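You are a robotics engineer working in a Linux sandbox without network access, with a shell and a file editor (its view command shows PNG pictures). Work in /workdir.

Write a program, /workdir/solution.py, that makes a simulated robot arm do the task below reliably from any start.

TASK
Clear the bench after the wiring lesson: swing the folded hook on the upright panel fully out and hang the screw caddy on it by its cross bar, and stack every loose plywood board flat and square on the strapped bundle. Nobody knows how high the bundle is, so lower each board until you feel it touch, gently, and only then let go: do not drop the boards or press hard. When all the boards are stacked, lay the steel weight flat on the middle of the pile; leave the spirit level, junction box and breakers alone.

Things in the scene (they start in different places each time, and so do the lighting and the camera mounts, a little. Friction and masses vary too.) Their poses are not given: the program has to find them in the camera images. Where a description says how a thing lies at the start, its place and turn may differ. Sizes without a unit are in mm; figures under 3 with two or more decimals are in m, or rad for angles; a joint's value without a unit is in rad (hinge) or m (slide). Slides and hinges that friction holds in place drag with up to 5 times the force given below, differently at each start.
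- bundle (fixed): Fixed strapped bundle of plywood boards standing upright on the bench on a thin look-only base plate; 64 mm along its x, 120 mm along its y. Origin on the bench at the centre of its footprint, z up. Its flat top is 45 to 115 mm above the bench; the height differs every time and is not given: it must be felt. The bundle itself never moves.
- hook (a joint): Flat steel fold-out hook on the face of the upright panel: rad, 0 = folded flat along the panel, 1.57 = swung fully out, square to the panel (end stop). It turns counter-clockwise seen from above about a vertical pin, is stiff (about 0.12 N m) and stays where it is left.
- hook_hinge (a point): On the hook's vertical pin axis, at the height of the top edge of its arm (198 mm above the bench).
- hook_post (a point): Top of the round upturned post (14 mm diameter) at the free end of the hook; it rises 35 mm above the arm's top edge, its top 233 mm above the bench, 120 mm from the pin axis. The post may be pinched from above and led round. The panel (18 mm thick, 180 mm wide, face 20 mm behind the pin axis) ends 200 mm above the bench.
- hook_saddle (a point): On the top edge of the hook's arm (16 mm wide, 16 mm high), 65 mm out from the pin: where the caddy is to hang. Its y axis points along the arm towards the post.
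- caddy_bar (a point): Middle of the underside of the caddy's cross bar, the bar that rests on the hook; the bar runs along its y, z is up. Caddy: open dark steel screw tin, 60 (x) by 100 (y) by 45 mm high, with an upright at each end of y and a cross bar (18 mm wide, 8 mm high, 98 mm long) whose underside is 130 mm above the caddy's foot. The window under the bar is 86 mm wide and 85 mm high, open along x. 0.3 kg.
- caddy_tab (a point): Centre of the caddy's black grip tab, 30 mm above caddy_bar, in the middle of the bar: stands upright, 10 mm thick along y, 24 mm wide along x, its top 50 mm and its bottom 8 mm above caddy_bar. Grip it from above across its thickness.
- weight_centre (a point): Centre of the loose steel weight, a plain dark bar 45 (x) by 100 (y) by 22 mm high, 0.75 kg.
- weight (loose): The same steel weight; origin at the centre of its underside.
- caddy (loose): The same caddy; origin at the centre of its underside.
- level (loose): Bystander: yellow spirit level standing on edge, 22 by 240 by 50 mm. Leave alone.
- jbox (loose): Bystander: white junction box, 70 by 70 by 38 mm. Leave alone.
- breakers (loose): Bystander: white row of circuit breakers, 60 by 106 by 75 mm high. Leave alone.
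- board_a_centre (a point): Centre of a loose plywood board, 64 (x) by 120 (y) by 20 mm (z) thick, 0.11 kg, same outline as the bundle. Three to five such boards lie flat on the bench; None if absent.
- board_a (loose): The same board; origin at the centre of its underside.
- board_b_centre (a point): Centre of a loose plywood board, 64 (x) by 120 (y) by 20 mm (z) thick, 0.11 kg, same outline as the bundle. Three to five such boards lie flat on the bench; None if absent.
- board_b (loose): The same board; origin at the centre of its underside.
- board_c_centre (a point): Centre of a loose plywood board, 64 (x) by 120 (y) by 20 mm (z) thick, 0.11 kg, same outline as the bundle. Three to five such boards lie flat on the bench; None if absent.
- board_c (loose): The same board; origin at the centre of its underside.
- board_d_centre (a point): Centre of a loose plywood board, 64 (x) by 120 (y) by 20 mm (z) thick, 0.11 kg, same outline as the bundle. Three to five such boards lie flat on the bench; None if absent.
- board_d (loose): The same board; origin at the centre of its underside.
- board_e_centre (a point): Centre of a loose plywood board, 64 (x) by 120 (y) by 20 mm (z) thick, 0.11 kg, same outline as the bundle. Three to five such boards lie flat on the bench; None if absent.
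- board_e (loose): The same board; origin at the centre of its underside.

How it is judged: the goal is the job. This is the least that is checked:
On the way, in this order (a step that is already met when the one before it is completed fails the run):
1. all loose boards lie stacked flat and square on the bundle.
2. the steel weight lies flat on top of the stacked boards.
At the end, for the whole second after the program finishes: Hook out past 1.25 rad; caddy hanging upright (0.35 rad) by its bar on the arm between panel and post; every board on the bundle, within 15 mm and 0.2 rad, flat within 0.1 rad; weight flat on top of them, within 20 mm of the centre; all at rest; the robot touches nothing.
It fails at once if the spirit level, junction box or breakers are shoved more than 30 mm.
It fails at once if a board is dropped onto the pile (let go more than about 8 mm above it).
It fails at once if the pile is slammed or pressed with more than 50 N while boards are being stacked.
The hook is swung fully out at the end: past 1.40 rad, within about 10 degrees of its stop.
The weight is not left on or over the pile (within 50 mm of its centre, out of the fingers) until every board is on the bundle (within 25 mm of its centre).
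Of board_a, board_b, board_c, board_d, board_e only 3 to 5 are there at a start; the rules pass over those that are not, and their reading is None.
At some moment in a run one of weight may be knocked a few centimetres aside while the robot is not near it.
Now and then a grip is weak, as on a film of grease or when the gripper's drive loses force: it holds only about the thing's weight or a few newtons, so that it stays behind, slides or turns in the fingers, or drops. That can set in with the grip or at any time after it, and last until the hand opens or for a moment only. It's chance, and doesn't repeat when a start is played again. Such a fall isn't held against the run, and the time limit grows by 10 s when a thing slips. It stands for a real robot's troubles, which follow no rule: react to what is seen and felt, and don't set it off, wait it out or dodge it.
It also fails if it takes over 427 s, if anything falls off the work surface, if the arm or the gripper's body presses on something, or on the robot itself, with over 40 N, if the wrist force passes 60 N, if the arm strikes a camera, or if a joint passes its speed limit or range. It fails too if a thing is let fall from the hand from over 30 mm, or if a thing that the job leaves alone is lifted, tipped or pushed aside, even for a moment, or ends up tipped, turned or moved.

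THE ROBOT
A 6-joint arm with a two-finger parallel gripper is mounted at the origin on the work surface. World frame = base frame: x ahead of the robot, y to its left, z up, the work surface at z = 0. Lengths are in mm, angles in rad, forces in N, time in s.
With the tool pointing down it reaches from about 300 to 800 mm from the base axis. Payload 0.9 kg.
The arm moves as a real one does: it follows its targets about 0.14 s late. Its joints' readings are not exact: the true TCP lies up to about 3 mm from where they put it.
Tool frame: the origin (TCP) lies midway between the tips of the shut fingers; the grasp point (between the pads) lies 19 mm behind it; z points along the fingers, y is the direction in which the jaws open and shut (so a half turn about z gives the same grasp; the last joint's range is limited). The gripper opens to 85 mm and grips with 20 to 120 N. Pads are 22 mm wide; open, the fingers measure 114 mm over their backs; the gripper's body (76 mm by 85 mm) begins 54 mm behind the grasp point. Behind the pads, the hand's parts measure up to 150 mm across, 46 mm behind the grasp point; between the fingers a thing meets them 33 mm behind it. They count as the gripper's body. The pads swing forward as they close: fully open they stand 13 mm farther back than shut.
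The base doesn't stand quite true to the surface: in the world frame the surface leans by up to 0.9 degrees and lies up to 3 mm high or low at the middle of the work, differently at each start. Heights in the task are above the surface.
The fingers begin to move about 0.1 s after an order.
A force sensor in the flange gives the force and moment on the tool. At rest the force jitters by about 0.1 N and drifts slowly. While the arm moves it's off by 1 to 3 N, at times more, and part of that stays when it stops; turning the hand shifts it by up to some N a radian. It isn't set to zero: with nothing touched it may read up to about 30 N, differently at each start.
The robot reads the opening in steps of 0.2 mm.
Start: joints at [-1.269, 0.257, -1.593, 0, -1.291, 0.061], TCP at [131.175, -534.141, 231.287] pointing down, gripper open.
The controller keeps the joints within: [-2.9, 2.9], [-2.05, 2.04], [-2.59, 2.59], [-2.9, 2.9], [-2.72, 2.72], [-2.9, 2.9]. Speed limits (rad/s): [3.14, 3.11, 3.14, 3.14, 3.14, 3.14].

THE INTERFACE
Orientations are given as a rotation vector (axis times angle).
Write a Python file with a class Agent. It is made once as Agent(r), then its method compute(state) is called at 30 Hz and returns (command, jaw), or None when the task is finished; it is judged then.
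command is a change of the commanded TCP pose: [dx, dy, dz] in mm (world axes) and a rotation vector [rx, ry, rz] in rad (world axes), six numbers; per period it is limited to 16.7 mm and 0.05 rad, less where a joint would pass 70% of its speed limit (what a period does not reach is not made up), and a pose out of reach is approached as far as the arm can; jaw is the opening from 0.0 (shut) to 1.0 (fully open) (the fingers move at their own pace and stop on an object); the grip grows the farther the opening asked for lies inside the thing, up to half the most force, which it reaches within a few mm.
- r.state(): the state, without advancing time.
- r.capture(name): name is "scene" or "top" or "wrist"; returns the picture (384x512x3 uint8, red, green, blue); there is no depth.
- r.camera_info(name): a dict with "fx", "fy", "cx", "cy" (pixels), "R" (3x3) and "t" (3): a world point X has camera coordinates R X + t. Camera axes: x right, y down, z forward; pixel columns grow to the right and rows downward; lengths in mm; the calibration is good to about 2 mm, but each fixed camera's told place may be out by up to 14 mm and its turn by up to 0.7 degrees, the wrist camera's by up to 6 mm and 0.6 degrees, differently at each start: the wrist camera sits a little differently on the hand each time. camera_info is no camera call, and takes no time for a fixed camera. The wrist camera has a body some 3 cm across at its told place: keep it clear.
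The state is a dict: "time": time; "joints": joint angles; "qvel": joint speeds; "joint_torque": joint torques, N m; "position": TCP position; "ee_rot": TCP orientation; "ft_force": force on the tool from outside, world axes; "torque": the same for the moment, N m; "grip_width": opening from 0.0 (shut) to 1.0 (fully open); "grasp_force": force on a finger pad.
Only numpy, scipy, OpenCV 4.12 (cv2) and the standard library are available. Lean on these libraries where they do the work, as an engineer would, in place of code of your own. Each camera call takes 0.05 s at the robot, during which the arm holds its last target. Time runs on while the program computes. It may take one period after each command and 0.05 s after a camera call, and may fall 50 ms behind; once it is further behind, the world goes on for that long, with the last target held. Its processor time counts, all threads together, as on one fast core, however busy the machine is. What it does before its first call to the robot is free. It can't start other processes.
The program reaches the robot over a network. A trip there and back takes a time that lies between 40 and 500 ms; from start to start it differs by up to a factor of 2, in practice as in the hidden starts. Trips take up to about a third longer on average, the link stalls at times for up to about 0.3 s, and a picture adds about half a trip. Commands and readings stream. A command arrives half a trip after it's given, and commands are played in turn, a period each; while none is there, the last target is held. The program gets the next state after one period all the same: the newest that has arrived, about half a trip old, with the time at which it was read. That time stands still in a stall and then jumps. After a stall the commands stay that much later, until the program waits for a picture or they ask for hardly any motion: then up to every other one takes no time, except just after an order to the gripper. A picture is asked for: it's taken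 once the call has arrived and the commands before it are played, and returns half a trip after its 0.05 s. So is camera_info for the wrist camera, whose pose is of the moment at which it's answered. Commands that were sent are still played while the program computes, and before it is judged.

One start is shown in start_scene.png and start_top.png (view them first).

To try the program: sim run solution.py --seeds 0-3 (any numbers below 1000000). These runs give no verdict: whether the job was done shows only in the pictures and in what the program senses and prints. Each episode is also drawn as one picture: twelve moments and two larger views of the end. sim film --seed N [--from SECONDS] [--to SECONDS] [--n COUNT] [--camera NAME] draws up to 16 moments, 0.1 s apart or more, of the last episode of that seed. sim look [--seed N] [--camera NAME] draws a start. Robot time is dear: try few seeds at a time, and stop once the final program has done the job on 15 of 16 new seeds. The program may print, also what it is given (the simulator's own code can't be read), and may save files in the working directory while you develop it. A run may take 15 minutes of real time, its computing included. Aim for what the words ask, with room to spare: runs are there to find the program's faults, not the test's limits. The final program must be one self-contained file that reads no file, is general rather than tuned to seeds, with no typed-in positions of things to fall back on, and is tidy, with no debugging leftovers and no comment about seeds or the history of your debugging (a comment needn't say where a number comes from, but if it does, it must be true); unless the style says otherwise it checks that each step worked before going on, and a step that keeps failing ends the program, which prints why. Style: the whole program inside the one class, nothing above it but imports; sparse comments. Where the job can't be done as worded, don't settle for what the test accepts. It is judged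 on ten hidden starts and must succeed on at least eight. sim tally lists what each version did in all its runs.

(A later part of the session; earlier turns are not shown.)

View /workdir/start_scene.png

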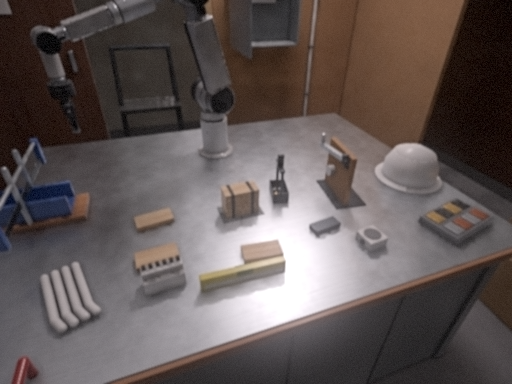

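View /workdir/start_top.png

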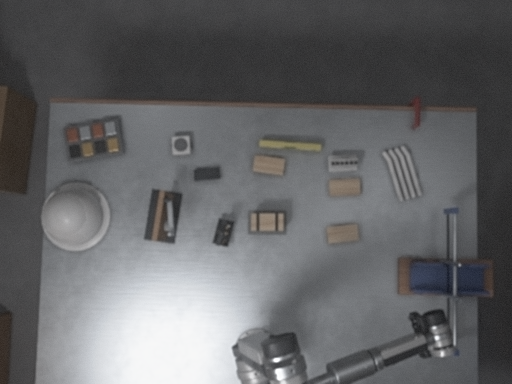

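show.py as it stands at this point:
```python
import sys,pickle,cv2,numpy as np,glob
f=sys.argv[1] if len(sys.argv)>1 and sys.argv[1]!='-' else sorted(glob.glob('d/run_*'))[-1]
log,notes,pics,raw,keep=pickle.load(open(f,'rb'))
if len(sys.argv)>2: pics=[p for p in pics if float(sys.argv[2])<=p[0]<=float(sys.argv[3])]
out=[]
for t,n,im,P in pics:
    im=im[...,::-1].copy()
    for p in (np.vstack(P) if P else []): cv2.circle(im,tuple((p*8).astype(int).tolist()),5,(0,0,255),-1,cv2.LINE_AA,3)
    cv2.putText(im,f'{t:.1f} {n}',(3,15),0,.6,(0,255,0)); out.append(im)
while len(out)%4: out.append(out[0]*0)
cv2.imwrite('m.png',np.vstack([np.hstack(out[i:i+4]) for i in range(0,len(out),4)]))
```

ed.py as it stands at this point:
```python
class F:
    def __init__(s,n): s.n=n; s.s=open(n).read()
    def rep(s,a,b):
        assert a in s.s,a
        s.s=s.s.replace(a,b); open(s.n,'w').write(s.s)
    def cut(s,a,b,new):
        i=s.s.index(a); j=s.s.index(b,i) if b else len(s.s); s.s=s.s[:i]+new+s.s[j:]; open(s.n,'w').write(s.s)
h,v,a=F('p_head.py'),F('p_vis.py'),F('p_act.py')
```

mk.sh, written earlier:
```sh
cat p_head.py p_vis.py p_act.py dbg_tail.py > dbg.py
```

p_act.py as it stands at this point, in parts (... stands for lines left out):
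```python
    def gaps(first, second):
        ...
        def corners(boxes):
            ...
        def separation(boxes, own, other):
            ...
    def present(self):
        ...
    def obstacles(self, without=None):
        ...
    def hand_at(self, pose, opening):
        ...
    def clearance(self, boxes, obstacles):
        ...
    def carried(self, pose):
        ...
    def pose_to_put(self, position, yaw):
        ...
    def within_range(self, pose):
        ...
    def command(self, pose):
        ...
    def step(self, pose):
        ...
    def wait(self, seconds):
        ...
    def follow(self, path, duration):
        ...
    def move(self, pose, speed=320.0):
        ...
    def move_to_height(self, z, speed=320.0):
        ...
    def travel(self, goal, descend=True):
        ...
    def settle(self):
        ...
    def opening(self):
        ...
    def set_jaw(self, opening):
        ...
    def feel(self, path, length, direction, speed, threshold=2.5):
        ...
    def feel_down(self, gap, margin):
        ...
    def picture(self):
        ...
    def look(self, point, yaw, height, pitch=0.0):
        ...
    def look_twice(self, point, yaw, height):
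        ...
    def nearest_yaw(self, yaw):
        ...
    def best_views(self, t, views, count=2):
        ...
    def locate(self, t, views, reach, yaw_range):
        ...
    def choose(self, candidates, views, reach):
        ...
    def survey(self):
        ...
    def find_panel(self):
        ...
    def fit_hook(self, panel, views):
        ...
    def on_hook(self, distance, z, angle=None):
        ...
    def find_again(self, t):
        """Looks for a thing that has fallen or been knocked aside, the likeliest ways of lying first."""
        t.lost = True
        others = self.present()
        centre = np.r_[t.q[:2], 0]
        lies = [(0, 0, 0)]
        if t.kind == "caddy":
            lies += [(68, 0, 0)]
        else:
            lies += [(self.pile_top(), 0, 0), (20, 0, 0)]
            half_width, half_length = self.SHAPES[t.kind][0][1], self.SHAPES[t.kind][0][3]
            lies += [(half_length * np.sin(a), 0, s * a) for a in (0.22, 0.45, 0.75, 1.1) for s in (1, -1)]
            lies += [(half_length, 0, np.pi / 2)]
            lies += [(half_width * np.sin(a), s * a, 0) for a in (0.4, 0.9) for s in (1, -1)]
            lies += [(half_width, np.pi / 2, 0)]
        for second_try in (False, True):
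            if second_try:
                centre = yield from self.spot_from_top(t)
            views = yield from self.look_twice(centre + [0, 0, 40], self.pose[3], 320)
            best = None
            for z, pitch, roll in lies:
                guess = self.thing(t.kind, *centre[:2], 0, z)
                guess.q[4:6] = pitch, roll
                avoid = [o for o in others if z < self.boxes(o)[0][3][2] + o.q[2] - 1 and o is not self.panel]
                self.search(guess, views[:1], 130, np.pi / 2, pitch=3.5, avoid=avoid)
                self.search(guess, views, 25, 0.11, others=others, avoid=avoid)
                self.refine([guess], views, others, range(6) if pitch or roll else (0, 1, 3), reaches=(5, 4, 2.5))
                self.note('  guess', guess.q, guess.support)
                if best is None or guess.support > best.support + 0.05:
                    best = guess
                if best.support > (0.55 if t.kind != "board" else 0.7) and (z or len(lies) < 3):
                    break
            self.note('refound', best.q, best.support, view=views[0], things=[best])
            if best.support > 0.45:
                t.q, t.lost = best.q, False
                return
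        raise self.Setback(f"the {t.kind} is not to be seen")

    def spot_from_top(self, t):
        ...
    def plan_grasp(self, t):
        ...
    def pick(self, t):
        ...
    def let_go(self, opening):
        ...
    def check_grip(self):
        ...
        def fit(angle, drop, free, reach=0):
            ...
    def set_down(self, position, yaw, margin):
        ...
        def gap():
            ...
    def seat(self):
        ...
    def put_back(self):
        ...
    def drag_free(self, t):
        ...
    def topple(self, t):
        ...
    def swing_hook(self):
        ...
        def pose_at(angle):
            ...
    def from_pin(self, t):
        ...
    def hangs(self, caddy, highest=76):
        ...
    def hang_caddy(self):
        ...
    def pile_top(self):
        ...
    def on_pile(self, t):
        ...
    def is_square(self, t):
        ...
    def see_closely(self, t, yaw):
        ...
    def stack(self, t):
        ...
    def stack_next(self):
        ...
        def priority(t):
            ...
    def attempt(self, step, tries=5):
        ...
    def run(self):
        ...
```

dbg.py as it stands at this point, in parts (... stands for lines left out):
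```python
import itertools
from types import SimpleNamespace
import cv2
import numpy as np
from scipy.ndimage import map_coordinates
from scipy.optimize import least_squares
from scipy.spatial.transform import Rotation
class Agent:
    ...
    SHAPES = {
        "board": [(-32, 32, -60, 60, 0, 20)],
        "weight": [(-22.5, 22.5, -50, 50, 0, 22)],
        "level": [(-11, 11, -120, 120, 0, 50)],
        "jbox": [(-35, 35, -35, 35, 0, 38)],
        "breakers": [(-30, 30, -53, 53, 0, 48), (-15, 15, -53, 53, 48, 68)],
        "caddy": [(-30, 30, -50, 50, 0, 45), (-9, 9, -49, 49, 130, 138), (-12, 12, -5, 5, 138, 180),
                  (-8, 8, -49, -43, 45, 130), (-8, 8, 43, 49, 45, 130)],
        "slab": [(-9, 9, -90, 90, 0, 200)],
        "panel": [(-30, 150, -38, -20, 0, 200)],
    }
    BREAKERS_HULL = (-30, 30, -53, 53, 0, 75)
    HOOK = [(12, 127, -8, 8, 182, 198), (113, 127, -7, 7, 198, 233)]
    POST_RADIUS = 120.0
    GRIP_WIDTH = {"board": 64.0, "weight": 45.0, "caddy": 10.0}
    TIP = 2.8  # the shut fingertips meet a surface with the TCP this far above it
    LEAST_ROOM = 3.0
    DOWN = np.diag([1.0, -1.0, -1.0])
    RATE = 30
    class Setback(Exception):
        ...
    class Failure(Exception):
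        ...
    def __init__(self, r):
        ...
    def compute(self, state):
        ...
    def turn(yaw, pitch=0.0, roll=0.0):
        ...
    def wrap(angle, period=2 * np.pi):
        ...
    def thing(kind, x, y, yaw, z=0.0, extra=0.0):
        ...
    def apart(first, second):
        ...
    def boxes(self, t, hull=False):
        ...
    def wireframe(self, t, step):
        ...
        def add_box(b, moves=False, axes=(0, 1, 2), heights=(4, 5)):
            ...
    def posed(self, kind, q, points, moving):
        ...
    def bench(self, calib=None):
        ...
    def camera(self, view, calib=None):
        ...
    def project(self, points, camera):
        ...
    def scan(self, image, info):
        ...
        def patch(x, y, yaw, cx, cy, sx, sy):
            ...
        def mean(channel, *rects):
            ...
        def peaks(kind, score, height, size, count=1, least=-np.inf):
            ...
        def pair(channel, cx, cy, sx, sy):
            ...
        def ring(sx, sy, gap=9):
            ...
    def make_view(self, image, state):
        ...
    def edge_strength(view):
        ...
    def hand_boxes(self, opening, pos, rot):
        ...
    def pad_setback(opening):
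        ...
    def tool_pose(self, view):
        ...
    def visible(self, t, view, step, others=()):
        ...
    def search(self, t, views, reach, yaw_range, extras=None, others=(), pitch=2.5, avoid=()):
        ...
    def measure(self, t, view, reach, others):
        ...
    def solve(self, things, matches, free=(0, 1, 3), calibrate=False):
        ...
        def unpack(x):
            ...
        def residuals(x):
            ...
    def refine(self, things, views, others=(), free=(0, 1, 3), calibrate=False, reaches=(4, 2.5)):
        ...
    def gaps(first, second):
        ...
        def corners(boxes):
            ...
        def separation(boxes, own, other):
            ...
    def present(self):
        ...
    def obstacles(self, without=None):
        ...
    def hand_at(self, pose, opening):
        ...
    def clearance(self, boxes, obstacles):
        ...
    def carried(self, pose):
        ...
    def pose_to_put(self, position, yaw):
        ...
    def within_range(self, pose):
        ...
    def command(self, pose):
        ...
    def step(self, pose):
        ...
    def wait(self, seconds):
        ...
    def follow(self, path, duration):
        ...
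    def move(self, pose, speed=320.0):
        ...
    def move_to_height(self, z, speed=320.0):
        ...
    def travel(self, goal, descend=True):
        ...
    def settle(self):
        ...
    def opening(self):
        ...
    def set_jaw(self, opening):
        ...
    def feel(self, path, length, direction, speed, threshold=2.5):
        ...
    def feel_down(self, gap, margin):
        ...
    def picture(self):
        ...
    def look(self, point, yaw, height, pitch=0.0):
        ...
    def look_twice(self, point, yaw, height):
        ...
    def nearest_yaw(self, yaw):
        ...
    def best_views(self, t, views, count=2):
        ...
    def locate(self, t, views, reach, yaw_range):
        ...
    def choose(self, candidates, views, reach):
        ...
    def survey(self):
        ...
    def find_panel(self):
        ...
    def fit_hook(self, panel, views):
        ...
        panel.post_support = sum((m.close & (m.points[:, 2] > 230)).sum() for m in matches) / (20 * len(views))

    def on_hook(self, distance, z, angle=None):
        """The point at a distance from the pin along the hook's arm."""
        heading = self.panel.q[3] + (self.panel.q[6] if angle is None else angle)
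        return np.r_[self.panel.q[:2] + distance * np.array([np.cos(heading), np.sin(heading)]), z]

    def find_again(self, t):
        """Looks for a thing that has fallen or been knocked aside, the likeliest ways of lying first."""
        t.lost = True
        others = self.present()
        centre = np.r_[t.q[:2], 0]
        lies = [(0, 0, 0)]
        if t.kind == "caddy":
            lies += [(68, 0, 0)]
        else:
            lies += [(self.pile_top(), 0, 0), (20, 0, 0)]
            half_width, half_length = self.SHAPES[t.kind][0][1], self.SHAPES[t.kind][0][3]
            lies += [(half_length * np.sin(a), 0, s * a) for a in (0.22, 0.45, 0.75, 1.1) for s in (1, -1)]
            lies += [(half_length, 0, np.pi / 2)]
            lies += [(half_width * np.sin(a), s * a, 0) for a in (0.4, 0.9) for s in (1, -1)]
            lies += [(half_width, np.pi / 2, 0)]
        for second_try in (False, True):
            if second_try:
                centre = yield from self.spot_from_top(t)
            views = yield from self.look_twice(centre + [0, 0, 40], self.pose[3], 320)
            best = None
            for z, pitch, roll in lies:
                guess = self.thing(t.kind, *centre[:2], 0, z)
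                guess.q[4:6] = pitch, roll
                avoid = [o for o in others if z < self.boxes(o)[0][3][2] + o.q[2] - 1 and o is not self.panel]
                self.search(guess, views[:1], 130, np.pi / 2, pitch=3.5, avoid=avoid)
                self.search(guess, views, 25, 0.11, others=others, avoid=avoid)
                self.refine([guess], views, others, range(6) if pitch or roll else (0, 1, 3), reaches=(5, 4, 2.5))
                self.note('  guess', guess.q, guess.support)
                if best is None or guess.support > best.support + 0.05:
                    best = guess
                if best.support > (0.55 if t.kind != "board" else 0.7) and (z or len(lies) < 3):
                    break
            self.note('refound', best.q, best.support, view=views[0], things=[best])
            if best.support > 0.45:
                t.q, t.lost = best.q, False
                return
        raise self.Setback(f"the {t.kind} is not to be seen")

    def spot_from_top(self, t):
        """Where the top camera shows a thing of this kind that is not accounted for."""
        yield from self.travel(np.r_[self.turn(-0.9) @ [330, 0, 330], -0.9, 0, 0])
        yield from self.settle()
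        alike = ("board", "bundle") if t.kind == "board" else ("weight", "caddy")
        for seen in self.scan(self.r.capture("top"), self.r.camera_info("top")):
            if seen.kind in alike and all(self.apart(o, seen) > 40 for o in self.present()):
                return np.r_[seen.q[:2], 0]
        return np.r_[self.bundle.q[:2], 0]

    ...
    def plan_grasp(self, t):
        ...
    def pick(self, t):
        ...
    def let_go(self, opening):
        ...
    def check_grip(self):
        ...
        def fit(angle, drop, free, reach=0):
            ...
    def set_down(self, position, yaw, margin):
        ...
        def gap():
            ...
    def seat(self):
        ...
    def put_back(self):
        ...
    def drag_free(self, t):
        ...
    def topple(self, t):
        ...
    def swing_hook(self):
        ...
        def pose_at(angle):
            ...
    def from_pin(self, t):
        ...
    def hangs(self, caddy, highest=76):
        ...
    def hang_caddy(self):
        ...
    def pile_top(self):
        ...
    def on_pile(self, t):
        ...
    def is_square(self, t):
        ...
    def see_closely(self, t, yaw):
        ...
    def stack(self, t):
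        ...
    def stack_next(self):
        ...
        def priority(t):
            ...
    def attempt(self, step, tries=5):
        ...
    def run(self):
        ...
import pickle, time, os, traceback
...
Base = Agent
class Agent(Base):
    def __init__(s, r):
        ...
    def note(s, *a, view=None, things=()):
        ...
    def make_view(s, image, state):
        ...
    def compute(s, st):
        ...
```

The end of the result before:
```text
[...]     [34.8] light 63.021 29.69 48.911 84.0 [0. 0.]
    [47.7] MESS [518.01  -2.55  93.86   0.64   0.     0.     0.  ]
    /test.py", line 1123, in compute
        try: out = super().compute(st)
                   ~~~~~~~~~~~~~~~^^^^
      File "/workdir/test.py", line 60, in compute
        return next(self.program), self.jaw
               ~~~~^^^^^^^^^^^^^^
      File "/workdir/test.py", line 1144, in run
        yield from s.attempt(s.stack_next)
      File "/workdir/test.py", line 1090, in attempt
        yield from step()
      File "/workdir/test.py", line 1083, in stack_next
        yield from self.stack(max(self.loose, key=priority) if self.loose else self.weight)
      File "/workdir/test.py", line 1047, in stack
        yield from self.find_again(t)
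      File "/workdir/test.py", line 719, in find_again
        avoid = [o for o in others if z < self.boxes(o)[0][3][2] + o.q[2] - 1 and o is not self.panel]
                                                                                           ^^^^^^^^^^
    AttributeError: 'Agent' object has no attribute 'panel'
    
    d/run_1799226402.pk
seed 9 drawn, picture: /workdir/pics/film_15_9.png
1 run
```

```bash
cd /workdir; sed -i 's/ and o is not self.panel\]/ and o.kind != "panel"]/' p_act.py; sh mk.sh; wc -l p_*.py; cat dbg.py test_tail.py > test.py; sim run test.py --seeds 9 | cut -c1-200; python3 show.py
```

```text
  711 p_act.py
   65 p_head.py
  330 p_vis.py
 1106 total
seed 9: ran (186.06 s, 15.28 s of it while the program computed)
  peaks (forces smoothed over 0.04 s; joint_speed as a share of its limit): {'wrist_N': 21.1, 'joint_speed': 0.56}
  printed:
    [30.2] see board [ 586.01 -370.13    0.      0.19    0.      0.      0.  ] [-0.21 -0.02  0.    0.    0.    0.    0.  ] 0.989 off [  80.02 -352.51    0.05]
    [34.7] light 63.021 29.586 49.009 84.0 [0. 0.]
    [47.0] MESS [517.99  -2.62  94.47   0.64   0.     0.     0.  ]
    [50.8]   guess [531.44 -26.32   0.     0.63   0.     0.     0.  ] 0.8
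    [50.8]   guess [518.29  -1.87  94.06   0.64   0.     0.     0.  ] 0.988
    [50.8] refound [518.29  -1.87  94.06   0.64   0.     0.     0.  ] 0.988
    [55.9] light 63.021 30.526 6.0 84.0 [0. 0.]
    [57.2] grip board 0.958 45.275 0.958 [ 0.93 -0.32  1.87  0.    0.    0.    0.  ]
    [59.0] grip board 1.0 40.073 1.0 [-0.13  0.07  1.8   0.    0.    0.    0.  ]
    [70.2] down board -0.983
    [73.1] see board [505.93 -17.07  94.06   0.14   0.     0.     0.  ] [-0.06  0.55  0.    0.    0.    0.    0.  ] 0.989 off [-0.06  0.55  0.  ]
    [76.2] see board [ 619.58 -169.29    0.      0.25    0.      0.      0.  ] [-0.33  0.15  0.    0.    0.    0.    0.  ] 0.989 off [ 113.59 -151.67    0.11]
    [80.9] light 63.021 29.308 16.248 84.0 [0. 0.]
    [93.5] MESS [641.89 -18.12  19.13  -1.43   0.     0.     0.  ]
    [98.0]   guess [635.   -18.43   0.    -1.42   0.     0.     0.  ] 0.679
    [98.0]   guess [652.37 -18.84 114.06  -1.38   0.     0.     0.  ] 0.382
    [98.0]   guess [643.31 -17.29  20.    -1.43   0.     0.     0.  ] 0.799
    [98.0] refound [643.31 -17.29  20.    -1.43   0.     0.     0.  ] 0.799
    [101.6] see board [505.87 -16.97  94.06   0.14   0.     0.     0.  ] [-0.06  0.1   0.    0.    0.    0.    0.  ] 1.0 off [-0.12  0.65  0.  ]
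    [104.6] see board [644.44 -17.38  20.    -1.46   0.     0.     0.  ] [ 1.13 -0.09  0.   -0.03  0.    0.    0.  ] 0.579 off [138.46   0.23  -1.6 ]
    [108.3]   guess [635.01 -18.54   0.    -1.43   0.     0.     0.  ] 0.674
    [108.3]   guess [651.66 -18.89 114.06  -1.37   0.     0.     0.  ] 0.312
    [108.3]   guess [642.72 -17.42  20.    -1.43   0.     0.     0.  ] 0.807
    [108.3] refound [642.72 -17.42  20.    -1.43   0.     0.     0.  ] 0.807
    [113.8] light 63.021 26.026 10.769 84.0 [-9.9  -1.39]
    [115.8] grip board 0.965 53.166 0.148 [-2.94 -0.52 -2.25  0.    0.    0.27  0.  ]
    [119.7] grip board 0.912 44.727 0.912 [ 0.09 -0.25  0.15  0.    0.    0.    0.  ]
    [127.5] seated 1.517
    [127.9] down board 1.377
    [130.7] see board [506.56 -18.23 114.06  -2.99   0.     0.     0.  ] [ 0.58 -0.61  0.    0.01  0.    0.    0.  ] 0.989 off [ 0.58 -0.61 -3.13]
    [132.9] see board [685.9  -11.3    0.     0.15   0.     0.     0.  ] [-0.51  0.29  0.   -0.    0.    0.    0.  ] 0.968 off [179.91   6.32   0.  ]
    [137.4] light 63.021 29.942 60.323 84.0 [0. 0.]
    [151.6] MESS [ 400.   -300.     -0.73    1.      0.      0.      0.  ]
    [156.1]   guess [505.17  20.15   0.     0.44   0.     0.     0.  ] 0.297
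    [156.1]   guess [514.71 -17.35 134.06   0.15   0.     0.     0.  ] 0.405
    [156.1]   guess [504.72  22.26  20.     0.43   0.     0.     0.  ] 0.44
    [156.1]   guess [500.87  22.83  -2.04   0.46   0.16   0.32   0.  ] 0.407
    [156.1]   guess [498.85   8.32  14.18   0.62   0.04  -0.28   0.  ] 0.438
    [156.1]   guess [593.61  -4.96  10.74  -0.16  -0.48   0.41   0.  ] 0.245
    [156.1]   guess [525.21 -44.65  -0.49   0.15   0.12  -0.54   0.  ] 0.59
    [156.1]   guess [544.13 -42.67  35.81  -1.44   0.05   0.85   0.  ] 0.498
    [156.1]   guess [532.5  -56.12  46.62   0.14   0.11  -0.87   0.  ] 0.584
    [156.1]   guess [591.53   4.99  51.62   0.03   0.1    1.4    0.  ] 0.267
    [156.1]   guess [607.98  24.99  43.57   0.     0.02  -1.14   0.  ] 0.364
    [156.1]   guess [510.59 -57.2   48.99   0.04   0.07   1.62   0.  ] 0.475
    [156.1]   guess [496.35 -61.89  -7.92  -1.44   0.18  -0.25   0.  ] 0.696
    [156.1]   guess [462.53  15.5   15.62   0.23  -0.24  -0.14   0.  ] 0.375
    [156.1]   guess [498.16 -58.79   3.84  -1.59   0.8   -0.29   0.  ] 0.573
    [156.1]   guess [532.4  -12.48   0.69   0.01  -0.73   0.16   0.  ] 0.483
    [156.1]   guess [539.81 -30.42  34.53  -0.17   1.69  -0.3    0.  ] 0.679
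    [156.1] refound [496.35 -61.89  -7.92  -1.44   0.18  -0.25   0.  ] 0.696
    [161.7] see board [506.52 -18.1  114.06  -2.99   0.     0.     0.  ] [-0.04  0.13  0.    0.    0.    0.    0.  ] 0.979 off [ 0.53 -0.48 -3.13]
    [164.7] see board [503.27 -64.91  -7.92  -1.51   0.18  -0.25   0.  ] [ 6.91 -3.02  0.   -0.08  0.    0.    0.  ] 0.758 off [ -2.72 -47.29  -1.66]
    165 s: the board is hemmed in
    [167.4] see board [497.59 -59.86  -7.92  -1.51   0.18  -0.25   0.  ] [-5.68  5.04  0.    0.01  0.    0.    0.  ] 0.785 off [ -8.4  -42.24  -1.65]
    167 s: the board is hemmed in
    [170.2] see board [499.15 -49.31  -7.92  -1.46   0.18  -0.25   0.  ] [ 1.56 10.55  0.    0.05  0.    0.    0.  ] 0.55 off [ -6.84 -31.69  -1.6 ]
    [174.3]   guess [510.3  -29.06   0.     0.15   0.     0.     0.  ] 0.72
    [174.3]   guess [507.36 -19.92 134.06   0.15   0.     0.     0.  ] 0.548
    [174.3] refound [510.3  -29.06   0.     0.15   0.     0.     0.  ] 0.72
    174 s: the board is hemmed in
    [179.6] see board [536.04 -49.08   0.     0.15   0.     0.     0.  ] [ 25.74 -20.03   0.     0.     0.     0.     0.  ] 0.75 off [ 30.05 -31.47   0.01]
    180 s: the board is hemmed in
    [182.6] see board [520.56 -55.79   0.     0.15   0.     0.     0.  ] [-15.48  -6.71   0.    -0.     0.     0.     0.  ] 0.959 off [ 14.57 -38.17   0.01]
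    183 s: the board is hemmed in
    Stopped: the board is hemmed in (5 tries)
    d/run_1799226517.pk
seed 9 drawn, picture: /workdir/pics/film_16_9.png
1 run
```

```bash
cd /workdir; python3 - <<'E'
from ed import *
a.cut("    def find_again(self, t):","    def spot_from_top",'''    def ways_to_lie(self, t):
        """(z, pitch, roll) of the ways in which a fallen thing may lie, the likeliest first."""
        if t.kind == "caddy":
            return [(0, 0, 0), (68, 0, 0)]
        _, half_width, _, half_length, _, _ = self.SHAPES[t.kind][0]
        lies = [(0, 0, 0), (self.pile_top(), 0, 0), (20, 0, 0)]
        lies += [(half_length * np.sin(a), 0, a) for a in (0.22, -0.22, 0.45, -0.45, 0.75, -0.75, 1.1, -1.1, np.pi / 2)]
        return lies + [(half_width * np.sin(a), a, 0) for a in (0.4, -0.4, 0.9, -0.9, np.pi / 2)]

    def is_possible(self, t):
        """Whether the thing could lie so without reaching into the bench or another thing."""
        rot, origin, low, high = self.boxes(t)[0]
        inside = np.array(list(itertools.product(*np.linspace(low + 5, high - 5, 7).T))) @ rot.T + origin
        return inside[:, 2].min() > 0 and not any((((inside - o) @ r > a) & ((inside - o) @ r < b)).all(1).any()
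                                                  for r, o, a, b in self.obstacles(t))

    def find_again(self, t):
        """Looks for a thing that has fallen or been knocked aside: round its last place, then from the top."""
        t.lost = True
        others, centre = self.present(), np.r_[t.q[:2], 0]
        _, half_width, _, half_length, _, _ = self.SHAPES[t.kind][0]
        for from_top in (False, True):
            if from_top:
                centre = yield from self.spot_from_top(t)
            views = yield from self.look_twice(centre + [0, 0, 40], self.pose[3], 320)
            best, best_score = None, 0.0
            for i, (z, pitch, roll) in enumerate(self.ways_to_lie(t)):
                guess, tilted = self.thing(t.kind, *centre[:2], 0, z), bool(pitch or roll)
                guess.q[4:6] = pitch, roll
                avoid = [o for o in others if z < 10 and o.kind != "panel"]
                self.search(guess, views[:1], 130, np.pi / 2, pitch=3.5, avoid=avoid)
                self.search(guess, views, 25, 0.11, others=others, avoid=avoid)
                self.refine([guess], views, others, range(6) if tilted else (0, 1, 3), reaches=(5, 4, 2.5))
                outline = len(views) * (half_width + half_length)  # edge points round the top face
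                score = min(guess.support, guess.evidence / outline + 0.1) - 0.06 * tilted
                self.note('  guess', guess.q, guess.support, score, self.is_possible(guess))
                if score > best_score and self.is_possible(guess):
                    best, best_score = guess, score
                if best_score > 0.85 and i > 0:
                    break
            if best_score > 0.55:
                self.note('refound', best.q, best_score, view=views[0], things=[best])
                t.q, t.lost = best.q, False
                return
        raise self.Setback(f"the {t.kind} is not to be seen")

''')
E
sh mk.sh; cat dbg.py test_tail.py > test.py; sim run test.py --seeds 9 | cut -c1-200; python3 show.py
```

```text
seed 9: ran (257.37 s, 26.57 s of it while the program computed)
  peaks (forces smoothed over 0.04 s; joint_speed as a share of its limit): {'wrist_N': 25.72, 'joint_speed': 0.56}
  printed:
    [30.1] see board [ 586.04 -370.13    0.      0.19    0.      0.      0.  ] [-0.17 -0.08  0.    0.    0.    0.    0.  ] 0.989 off [  80.03 -352.52    0.05]
    [34.7] light 63.021 29.62 48.972 84.0 [0. 0.]
    [46.8] MESS [518.01  -2.62  94.7    0.64   0.     0.     0.  ]
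    [50.7]   guess [531.55 -26.57   0.     0.63   0.     0.     0.  ] 0.811 0.517 False
    [50.7]   guess [518.47  -2.21  94.11   0.64   0.     0.     0.  ] 0.992 0.992 True
    [50.7] refound [518.47  -2.21  94.11   0.64   0.     0.     0.  ] 0.992
    [56.1] light 63.021 29.879 6.0 84.0 [0. 0.]
    [57.1] grip board 0.96 47.473 0.96 [0.4  0.49 0.86 0.   0.   0.   0.  ]
    [59.0] grip board 1.0 44.713 1.0 [-0.21 -0.01  0.83  0.    0.    0.    0.  ]
    [70.0] down board -0.983
    [72.9] see board [506.07 -17.53  94.11   0.14   0.     0.     0.  ] [0.06 0.09 0.   0.   0.   0.   0.  ] 1.0 off [0.06 0.09 0.  ]
    [75.0] see board [ 619.55 -169.36    0.      0.25    0.      0.      0.  ] [-0.35  0.09  0.    0.    0.    0.    0.  ] 0.979 off [ 113.54 -151.74    0.11]
    [79.7] light 63.021 29.574 15.85 84.0 [0. 0.]
    [92.3] MESS [641.88 -18.14  19.16  -1.43   0.     0.     0.  ]
    [95.9]   guess [636.21 -19.12   0.    -1.43   0.     0.     0.  ] 0.671 0.671 False
    [95.9]   guess [651.62 -19.17 114.11  -1.37   0.     0.     0.  ] 0.315 0.315 True
    [95.9]   guess [643.71 -18.19  20.    -1.44   0.     0.     0.  ] 0.803 0.803 True
    [95.9]   guess [642.3  -18.46  15.66  -1.43   0.     0.27   0.  ] 0.892 0.832 True
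    [95.9]   guess [636.19 -19.32  -1.37  -1.43  -0.01  -0.22   0.  ] 0.877 0.817 False
    [95.9]   guess [639.93 -18.74  13.97  -1.43   0.     0.39   0.  ] 0.876 0.816 False
    [95.9]   guess [636.17 -19.35  -1.45  -1.43  -0.01  -0.22   0.  ] 0.877 0.817 False
    [95.9]   guess [640.01 -18.8   14.31  -1.43   0.     0.39   0.  ] 0.873 0.813 False
    [95.9]   guess [635.43 -19.46  -4.09  -1.43  -0.    -0.23   0.  ] 0.867 0.807 False
    [95.9]   guess [687.53 -13.09  61.31  -1.42   0.03   1.17   0.  ] 0.509 0.449 False
    [95.9]   guess [630.44 -20.08 -17.74  -1.43   0.    -0.49   0.  ] 0.648 0.588 False
    [95.9]   guess [509.82 -57.65  52.23   0.12   0.01   1.57   0.  ] 0.925 0.427 False
    [95.9]   guess [644.4  -17.79  19.83  -1.43   0.05   0.06   0.  ] 0.78 0.72 True
    [95.9]   guess [644.24 -18.27  18.59  -1.44  -0.     0.05   0.  ] 0.845 0.785 True
    [95.9]   guess [634.52 -14.04  20.86  -1.4    0.64   0.01   0.  ] 0.437 0.377 False
    [95.9]   guess [637.79 -24.91   1.99  -1.29  -0.56  -0.26   0.  ] 0.598 0.538 False
    [95.9]   guess [660.   -54.22  34.46  -2.33   1.51  -0.85   0.  ] 0.541 0.481 False
    [95.9] refound [642.3  -18.46  15.66  -1.43   0.     0.27   0.  ] 0.832
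    [102.6] see board [506.01 -17.72  94.11   0.14   0.     0.     0.  ] [-0.06 -0.19  0.   -0.    0.    0.    0.  ] 1.0 off [ 0.01 -0.1   0.  ]
    [105.8] see board [641.75 -18.75  15.66  -1.43   0.     0.27   0.  ] [-0.56 -0.3   0.    0.    0.    0.    0.  ] 0.95 off [135.74  -1.14  -1.57]
    [110.5] light 63.021 30.315 3.992 84.0 [0.04 0.01]
    [112.5] grip board 0.938 37.667 0.938 [-0.78 -0.47  2.    0.    0.    0.    0.  ]
    [116.0] grip board 0.854 34.617 0.854 [ 1.03 -0.09  2.36  0.    0.    0.    0.  ]
    [126.1] seated 1.647
    [126.5] down board -1.093
    [129.3] see board [507.46 -18.17 114.11  -3.     0.     0.     0.  ] [ 1.45 -0.55  0.    0.    0.    0.    0.  ] 0.979 off [ 1.45 -0.55 -3.14]
    [131.4] see board [686.51 -11.39   0.     0.15   0.     0.     0.  ] [ 0.12  0.21  0.   -0.    0.    0.    0.  ] 0.989 off [180.51   6.23   0.  ]
    [136.0] light 63.021 29.529 59.75 84.0 [0. 0.]
    [150.2] MESS [ 400.   -300.     -0.65    1.      0.      0.      0.  ]
    [154.6]   guess [503.16  20.96   0.     0.46   0.     0.     0.  ] 0.362 0.27 False
    [154.6]   guess [516.33 -23.8  134.11   0.15   0.     0.     0.  ] 0.375 0.375 True
    [154.6]   guess [497.94 -17.52  20.    -1.43   0.     0.     0.  ] 0.525 0.402 False
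    [154.6]   guess [517.4  -13.07 -11.69   0.15   0.25   0.17   0.  ] 0.865 0.711 False
    [154.6]   guess [498.52  19.92 -25.74   0.39   0.21  -0.4    0.  ] 0.459 0.28 False
    [154.6]   guess [512.4  -27.79  31.33  -1.42  -0.14   0.58   0.  ] 0.538 0.293 False
    [154.6]   guess [519.26 -31.85 -15.28   0.15   0.25   0.03   0.  ] 0.818 0.664 False
    [154.6]   guess [523.97 -17.79  28.36   0.18   0.16   0.77   0.  ] 0.584 0.487 False
    [154.6]   guess [512.68 -53.76 -40.52   1.7   -0.16  -0.7    0.  ] 0.68 0.594 False
    [154.6]   guess [534.93 -59.61  43.93  -1.42  -0.     0.94   0.  ] 0.47 0.362 False
    [154.6]   guess [482.23 -41.65 -49.71  -0.94   0.05  -1.21   0.  ] 0.629 0.23 False
    [154.6]   guess [531.49 -70.64  59.95   0.07   0.02   1.56   0.  ] 0.414 0.278 False
    [154.6]   guess [496.13 -61.18  -8.44  -1.45   0.2   -0.26   0.  ] 0.667 0.417 False
    [154.6]   guess [457.54  22.19  -8.9    0.23  -0.3   -0.13   0.  ] 0.0 -0.06 False
    [154.6]   guess [494.   -44.61  -7.71  -1.46   0.2   -0.24   0.  ] 0.623 0.523 False
    [154.6]   guess [527.23   0.17 -25.19   0.09  -0.74   0.05   0.  ] 0.696 0.613 False
    [154.6]   guess [539.39 -29.5   32.82  -0.09   1.69  -0.23   0.  ] 0.652 0.592 True
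    [154.6] refound [539.39 -29.5   32.82  -0.09   1.69  -0.23   0.  ] 0.592
    [161.0] see board [507.35 -18.19 114.11  -3.     0.     0.     0.  ] [-0.11 -0.02  0.    0.    0.    0.    0.  ] 0.989 off [ 1.34 -0.58 -3.14]
    [162.8] see board [536.17 -20.54  32.82  -0.08   1.69  -0.23   0.  ] [-3.22  8.96  0.    0.01  0.    0.    0.  ] 0.408 off [30.16 -2.92 -0.23]
    [166.6]   guess [492.08  13.72   0.     0.29   0.     0.     0.  ] 0.3 0.161 False
    [166.6]   guess [508.64 -24.88 134.11   0.14   0.     0.     0.  ] 0.511 0.511 True
    [166.6]   guess [509.55 -22.17  20.     0.16   0.     0.     0.  ] 0.656 0.413 False
    [166.6]   guess [493.66 -22.36  13.13   0.13   0.04   0.2    0.  ] 0.923 0.308 False
    [166.6]   guess [487.43   8.65 -12.17   0.14   0.06  -0.05   0.  ] 0.821 0.278 False
    [166.6]   guess [504.58   6.69  58.38   0.13  -0.06   0.66   0.  ] 0.552 0.327 False
    [166.6]   guess [488.68   8.8    8.72   0.14   0.06  -0.14   0.  ] 0.75 0.297 False
    [166.6]   guess [505.54 -25.92  52.9    0.14   0.03   0.75   0.  ] 0.714 0.218 False
    [166.6]   guess [518.9  -52.19 -30.48  -1.43  -0.04  -0.76   0.  ] 0.656 0.596 False
    [166.6]   guess [521.79 -48.87  36.48  -1.43  -0.04   1.04   0.  ] 0.916 0.856 False
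    [166.6]   guess [507.47 -53.87 -30.56  -1.43  -0.04  -1.08   0.  ] 0.784 0.719 False
    [166.6]   guess [503.32 -50.54  56.4   -1.44  -0.05   1.65   0.  ] 1.0 0.41 False
    [166.6]   guess [503.24 -23.5   14.07   0.13   0.45  -0.01   0.  ] 0.8 0.35 False
    [166.6]   guess [624.85 116.11 -33.07  -0.17  -0.44   0.25   0.  ] 0.554 0.494 False
    [166.6]   guess [520.7  -20.49  43.84   0.09   0.86  -0.07   0.  ] 0.828 0.713 False
    [166.6]   guess [623.88 113.3  -19.5   -0.37  -0.91   0.43   0.  ] 0.485 0.425 False
    [166.6]   guess [473.24 -25.03  32.01   0.14   1.57   0.01   0.  ] 0.0 -0.06 False
    [180.7]   guess [ 400.62 -300.62    0.      1.      0.      0.      0.  ] 1.0 1.0 True
    [180.7]   guess [ 394.18 -305.72  134.11    1.      0.      0.      0.  ] 0.221 0.221 True
    [180.7] refound [ 400.62 -300.62    0.      1.      0.      0.      0.  ] 1.0
    [186.4] light 63.021 29.286 154.206 84.0 [0. 0.]
    [188.5] grip board 1.0 42.562 1.0 [-1.67  0.52  1.24  0.    0.    0.    0.  ]
    [191.3] grip board 0.875 36.41 0.875 [ 0.58 -0.67 -2.45  0.    0.    0.    0.  ]
    [197.7] seated 1.213
    [198.1] down board 4.305
    [200.9] see board [506.54 -16.94 134.11   0.14   0.     0.     0.  ] [0.54 0.67 0.   0.   0.   0.   0.  ] 0.989 off [0.54 0.67 0.  ]
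    [203.5] see weight [610.89 109.94   0.    -0.02   0.     0.     0.  ] [-33.83 -32.61   0.    -0.01   0.     0.     0.  ] 0.846 off [104.88 127.55  -0.16]
    [208.1] light 44.081 30.3 40.244 65.0 [0. 0.]
    [219.9] MESS [514.01 -29.62 154.11   0.34   0.     0.     0.  ]
    [223.1]   guess [486.53  12.44   0.     0.38   0.     0.     0.  ] 0.275 0.17 False
    [223.1]   guess [514.48 -29.97 154.11   0.34   0.     0.     0.  ] 0.752 0.752 True
    [223.1]   guess [484.61  17.77  20.     0.42   0.     0.     0.  ] 0.293 0.173 False
    [223.1]   guess [489.36   1.48  10.48   0.38   0.     0.07   0.  ] 0.4 0.147 False
    [223.1]   guess [504.35  24.12 -17.3    0.25   0.09  -0.3    0.  ] 0.45 0.158 False
    [223.1]   guess [489.49   2.68  19.88   0.38  -0.04   0.29   0.  ] 0.45 0.158 False
    [223.1]   guess [526.69  12.86 -26.92   0.14   0.04  -0.39   0.  ] 0.895 0.507 False
    [223.1]   guess [488.12   5.5   35.89   0.39  -0.03   0.54   0.  ] 0.325 0.128 False
    [223.1]   guess [482.55  18.81 -15.69   0.29   0.09  -0.83   0.  ] 0.455 0.24 False
    [223.1]   guess [476.75  29.84  45.55   0.43   0.01   0.69   0.  ] 0.269 0.185 False
    [223.1]   guess [500.14 -41.47 -42.85   0.15  -0.    -1.07   0.  ] 0.75 0.247 False
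    [223.1]   guess [482.79 -73.91  84.    -1.38  -0.04   1.58   0.  ] 0.276 0.185 True
    [223.1]   guess [523.89  64.57   6.42  -0.94   0.26  -0.07   0.  ] 0.137 0.06 False
    [223.1]   guess [529.88  12.1   -8.39   0.01  -0.41   0.28   0.  ] 0.863 0.427 False
    [223.1]   guess [490.51 -29.62  17.62   0.15   0.9    0.     0.  ] 0.0 -0.06 False
    [223.1]   guess [519.97  29.19 -10.07   0.29  -0.81   0.2    0.  ] 0.525 0.166 False
    [223.1]   guess [493.01  -4.62  22.5    0.25   1.57   0.     0.  ] 0.0 -0.06 False
    [223.1] refound [514.48 -29.97 154.11   0.34   0.     0.     0.  ] 0.752
    [231.3] light 44.081 30.882 6.0 65.0 [0. 0.]
    232 s: the weight slipped out of the fingers
    [236.0]   guess [488.13  43.76   0.     0.16   0.     0.     0.  ] 0.4 0.207 False
    [236.0]   guess [506.46 -33.04 154.11   0.32   0.     0.     0.  ] 0.943 0.943 True
    [236.0] refound [506.46 -33.04 154.11   0.32   0.     0.     0.  ] 0.943
    [240.9] light 44.081 30.865 6.0 65.0 [0. 0.]
    [242.0] grip weight 0.882 44.716 0.882 [-1.16  1.74 -0.83  0.    0.    0.    0.  ]
    [243.6] grip weight 0.922 46.107 0.922 [-0.11  0.14 -0.88  0.    0.    0.    0.  ]
    [252.7] down weight -0.107
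    [255.5] see weight [507.   -19.05 154.11   0.15   0.     0.     0.  ] [ 1.   -1.43  0.    0.01  0.    0.    0.  ] 0.973 off [ 1.   -1.43  0.01]
    test done 4
    d/run_1799226695.pk
seed 9 drawn, picture: /workdir/pics/film_17_9.png
1 run
```

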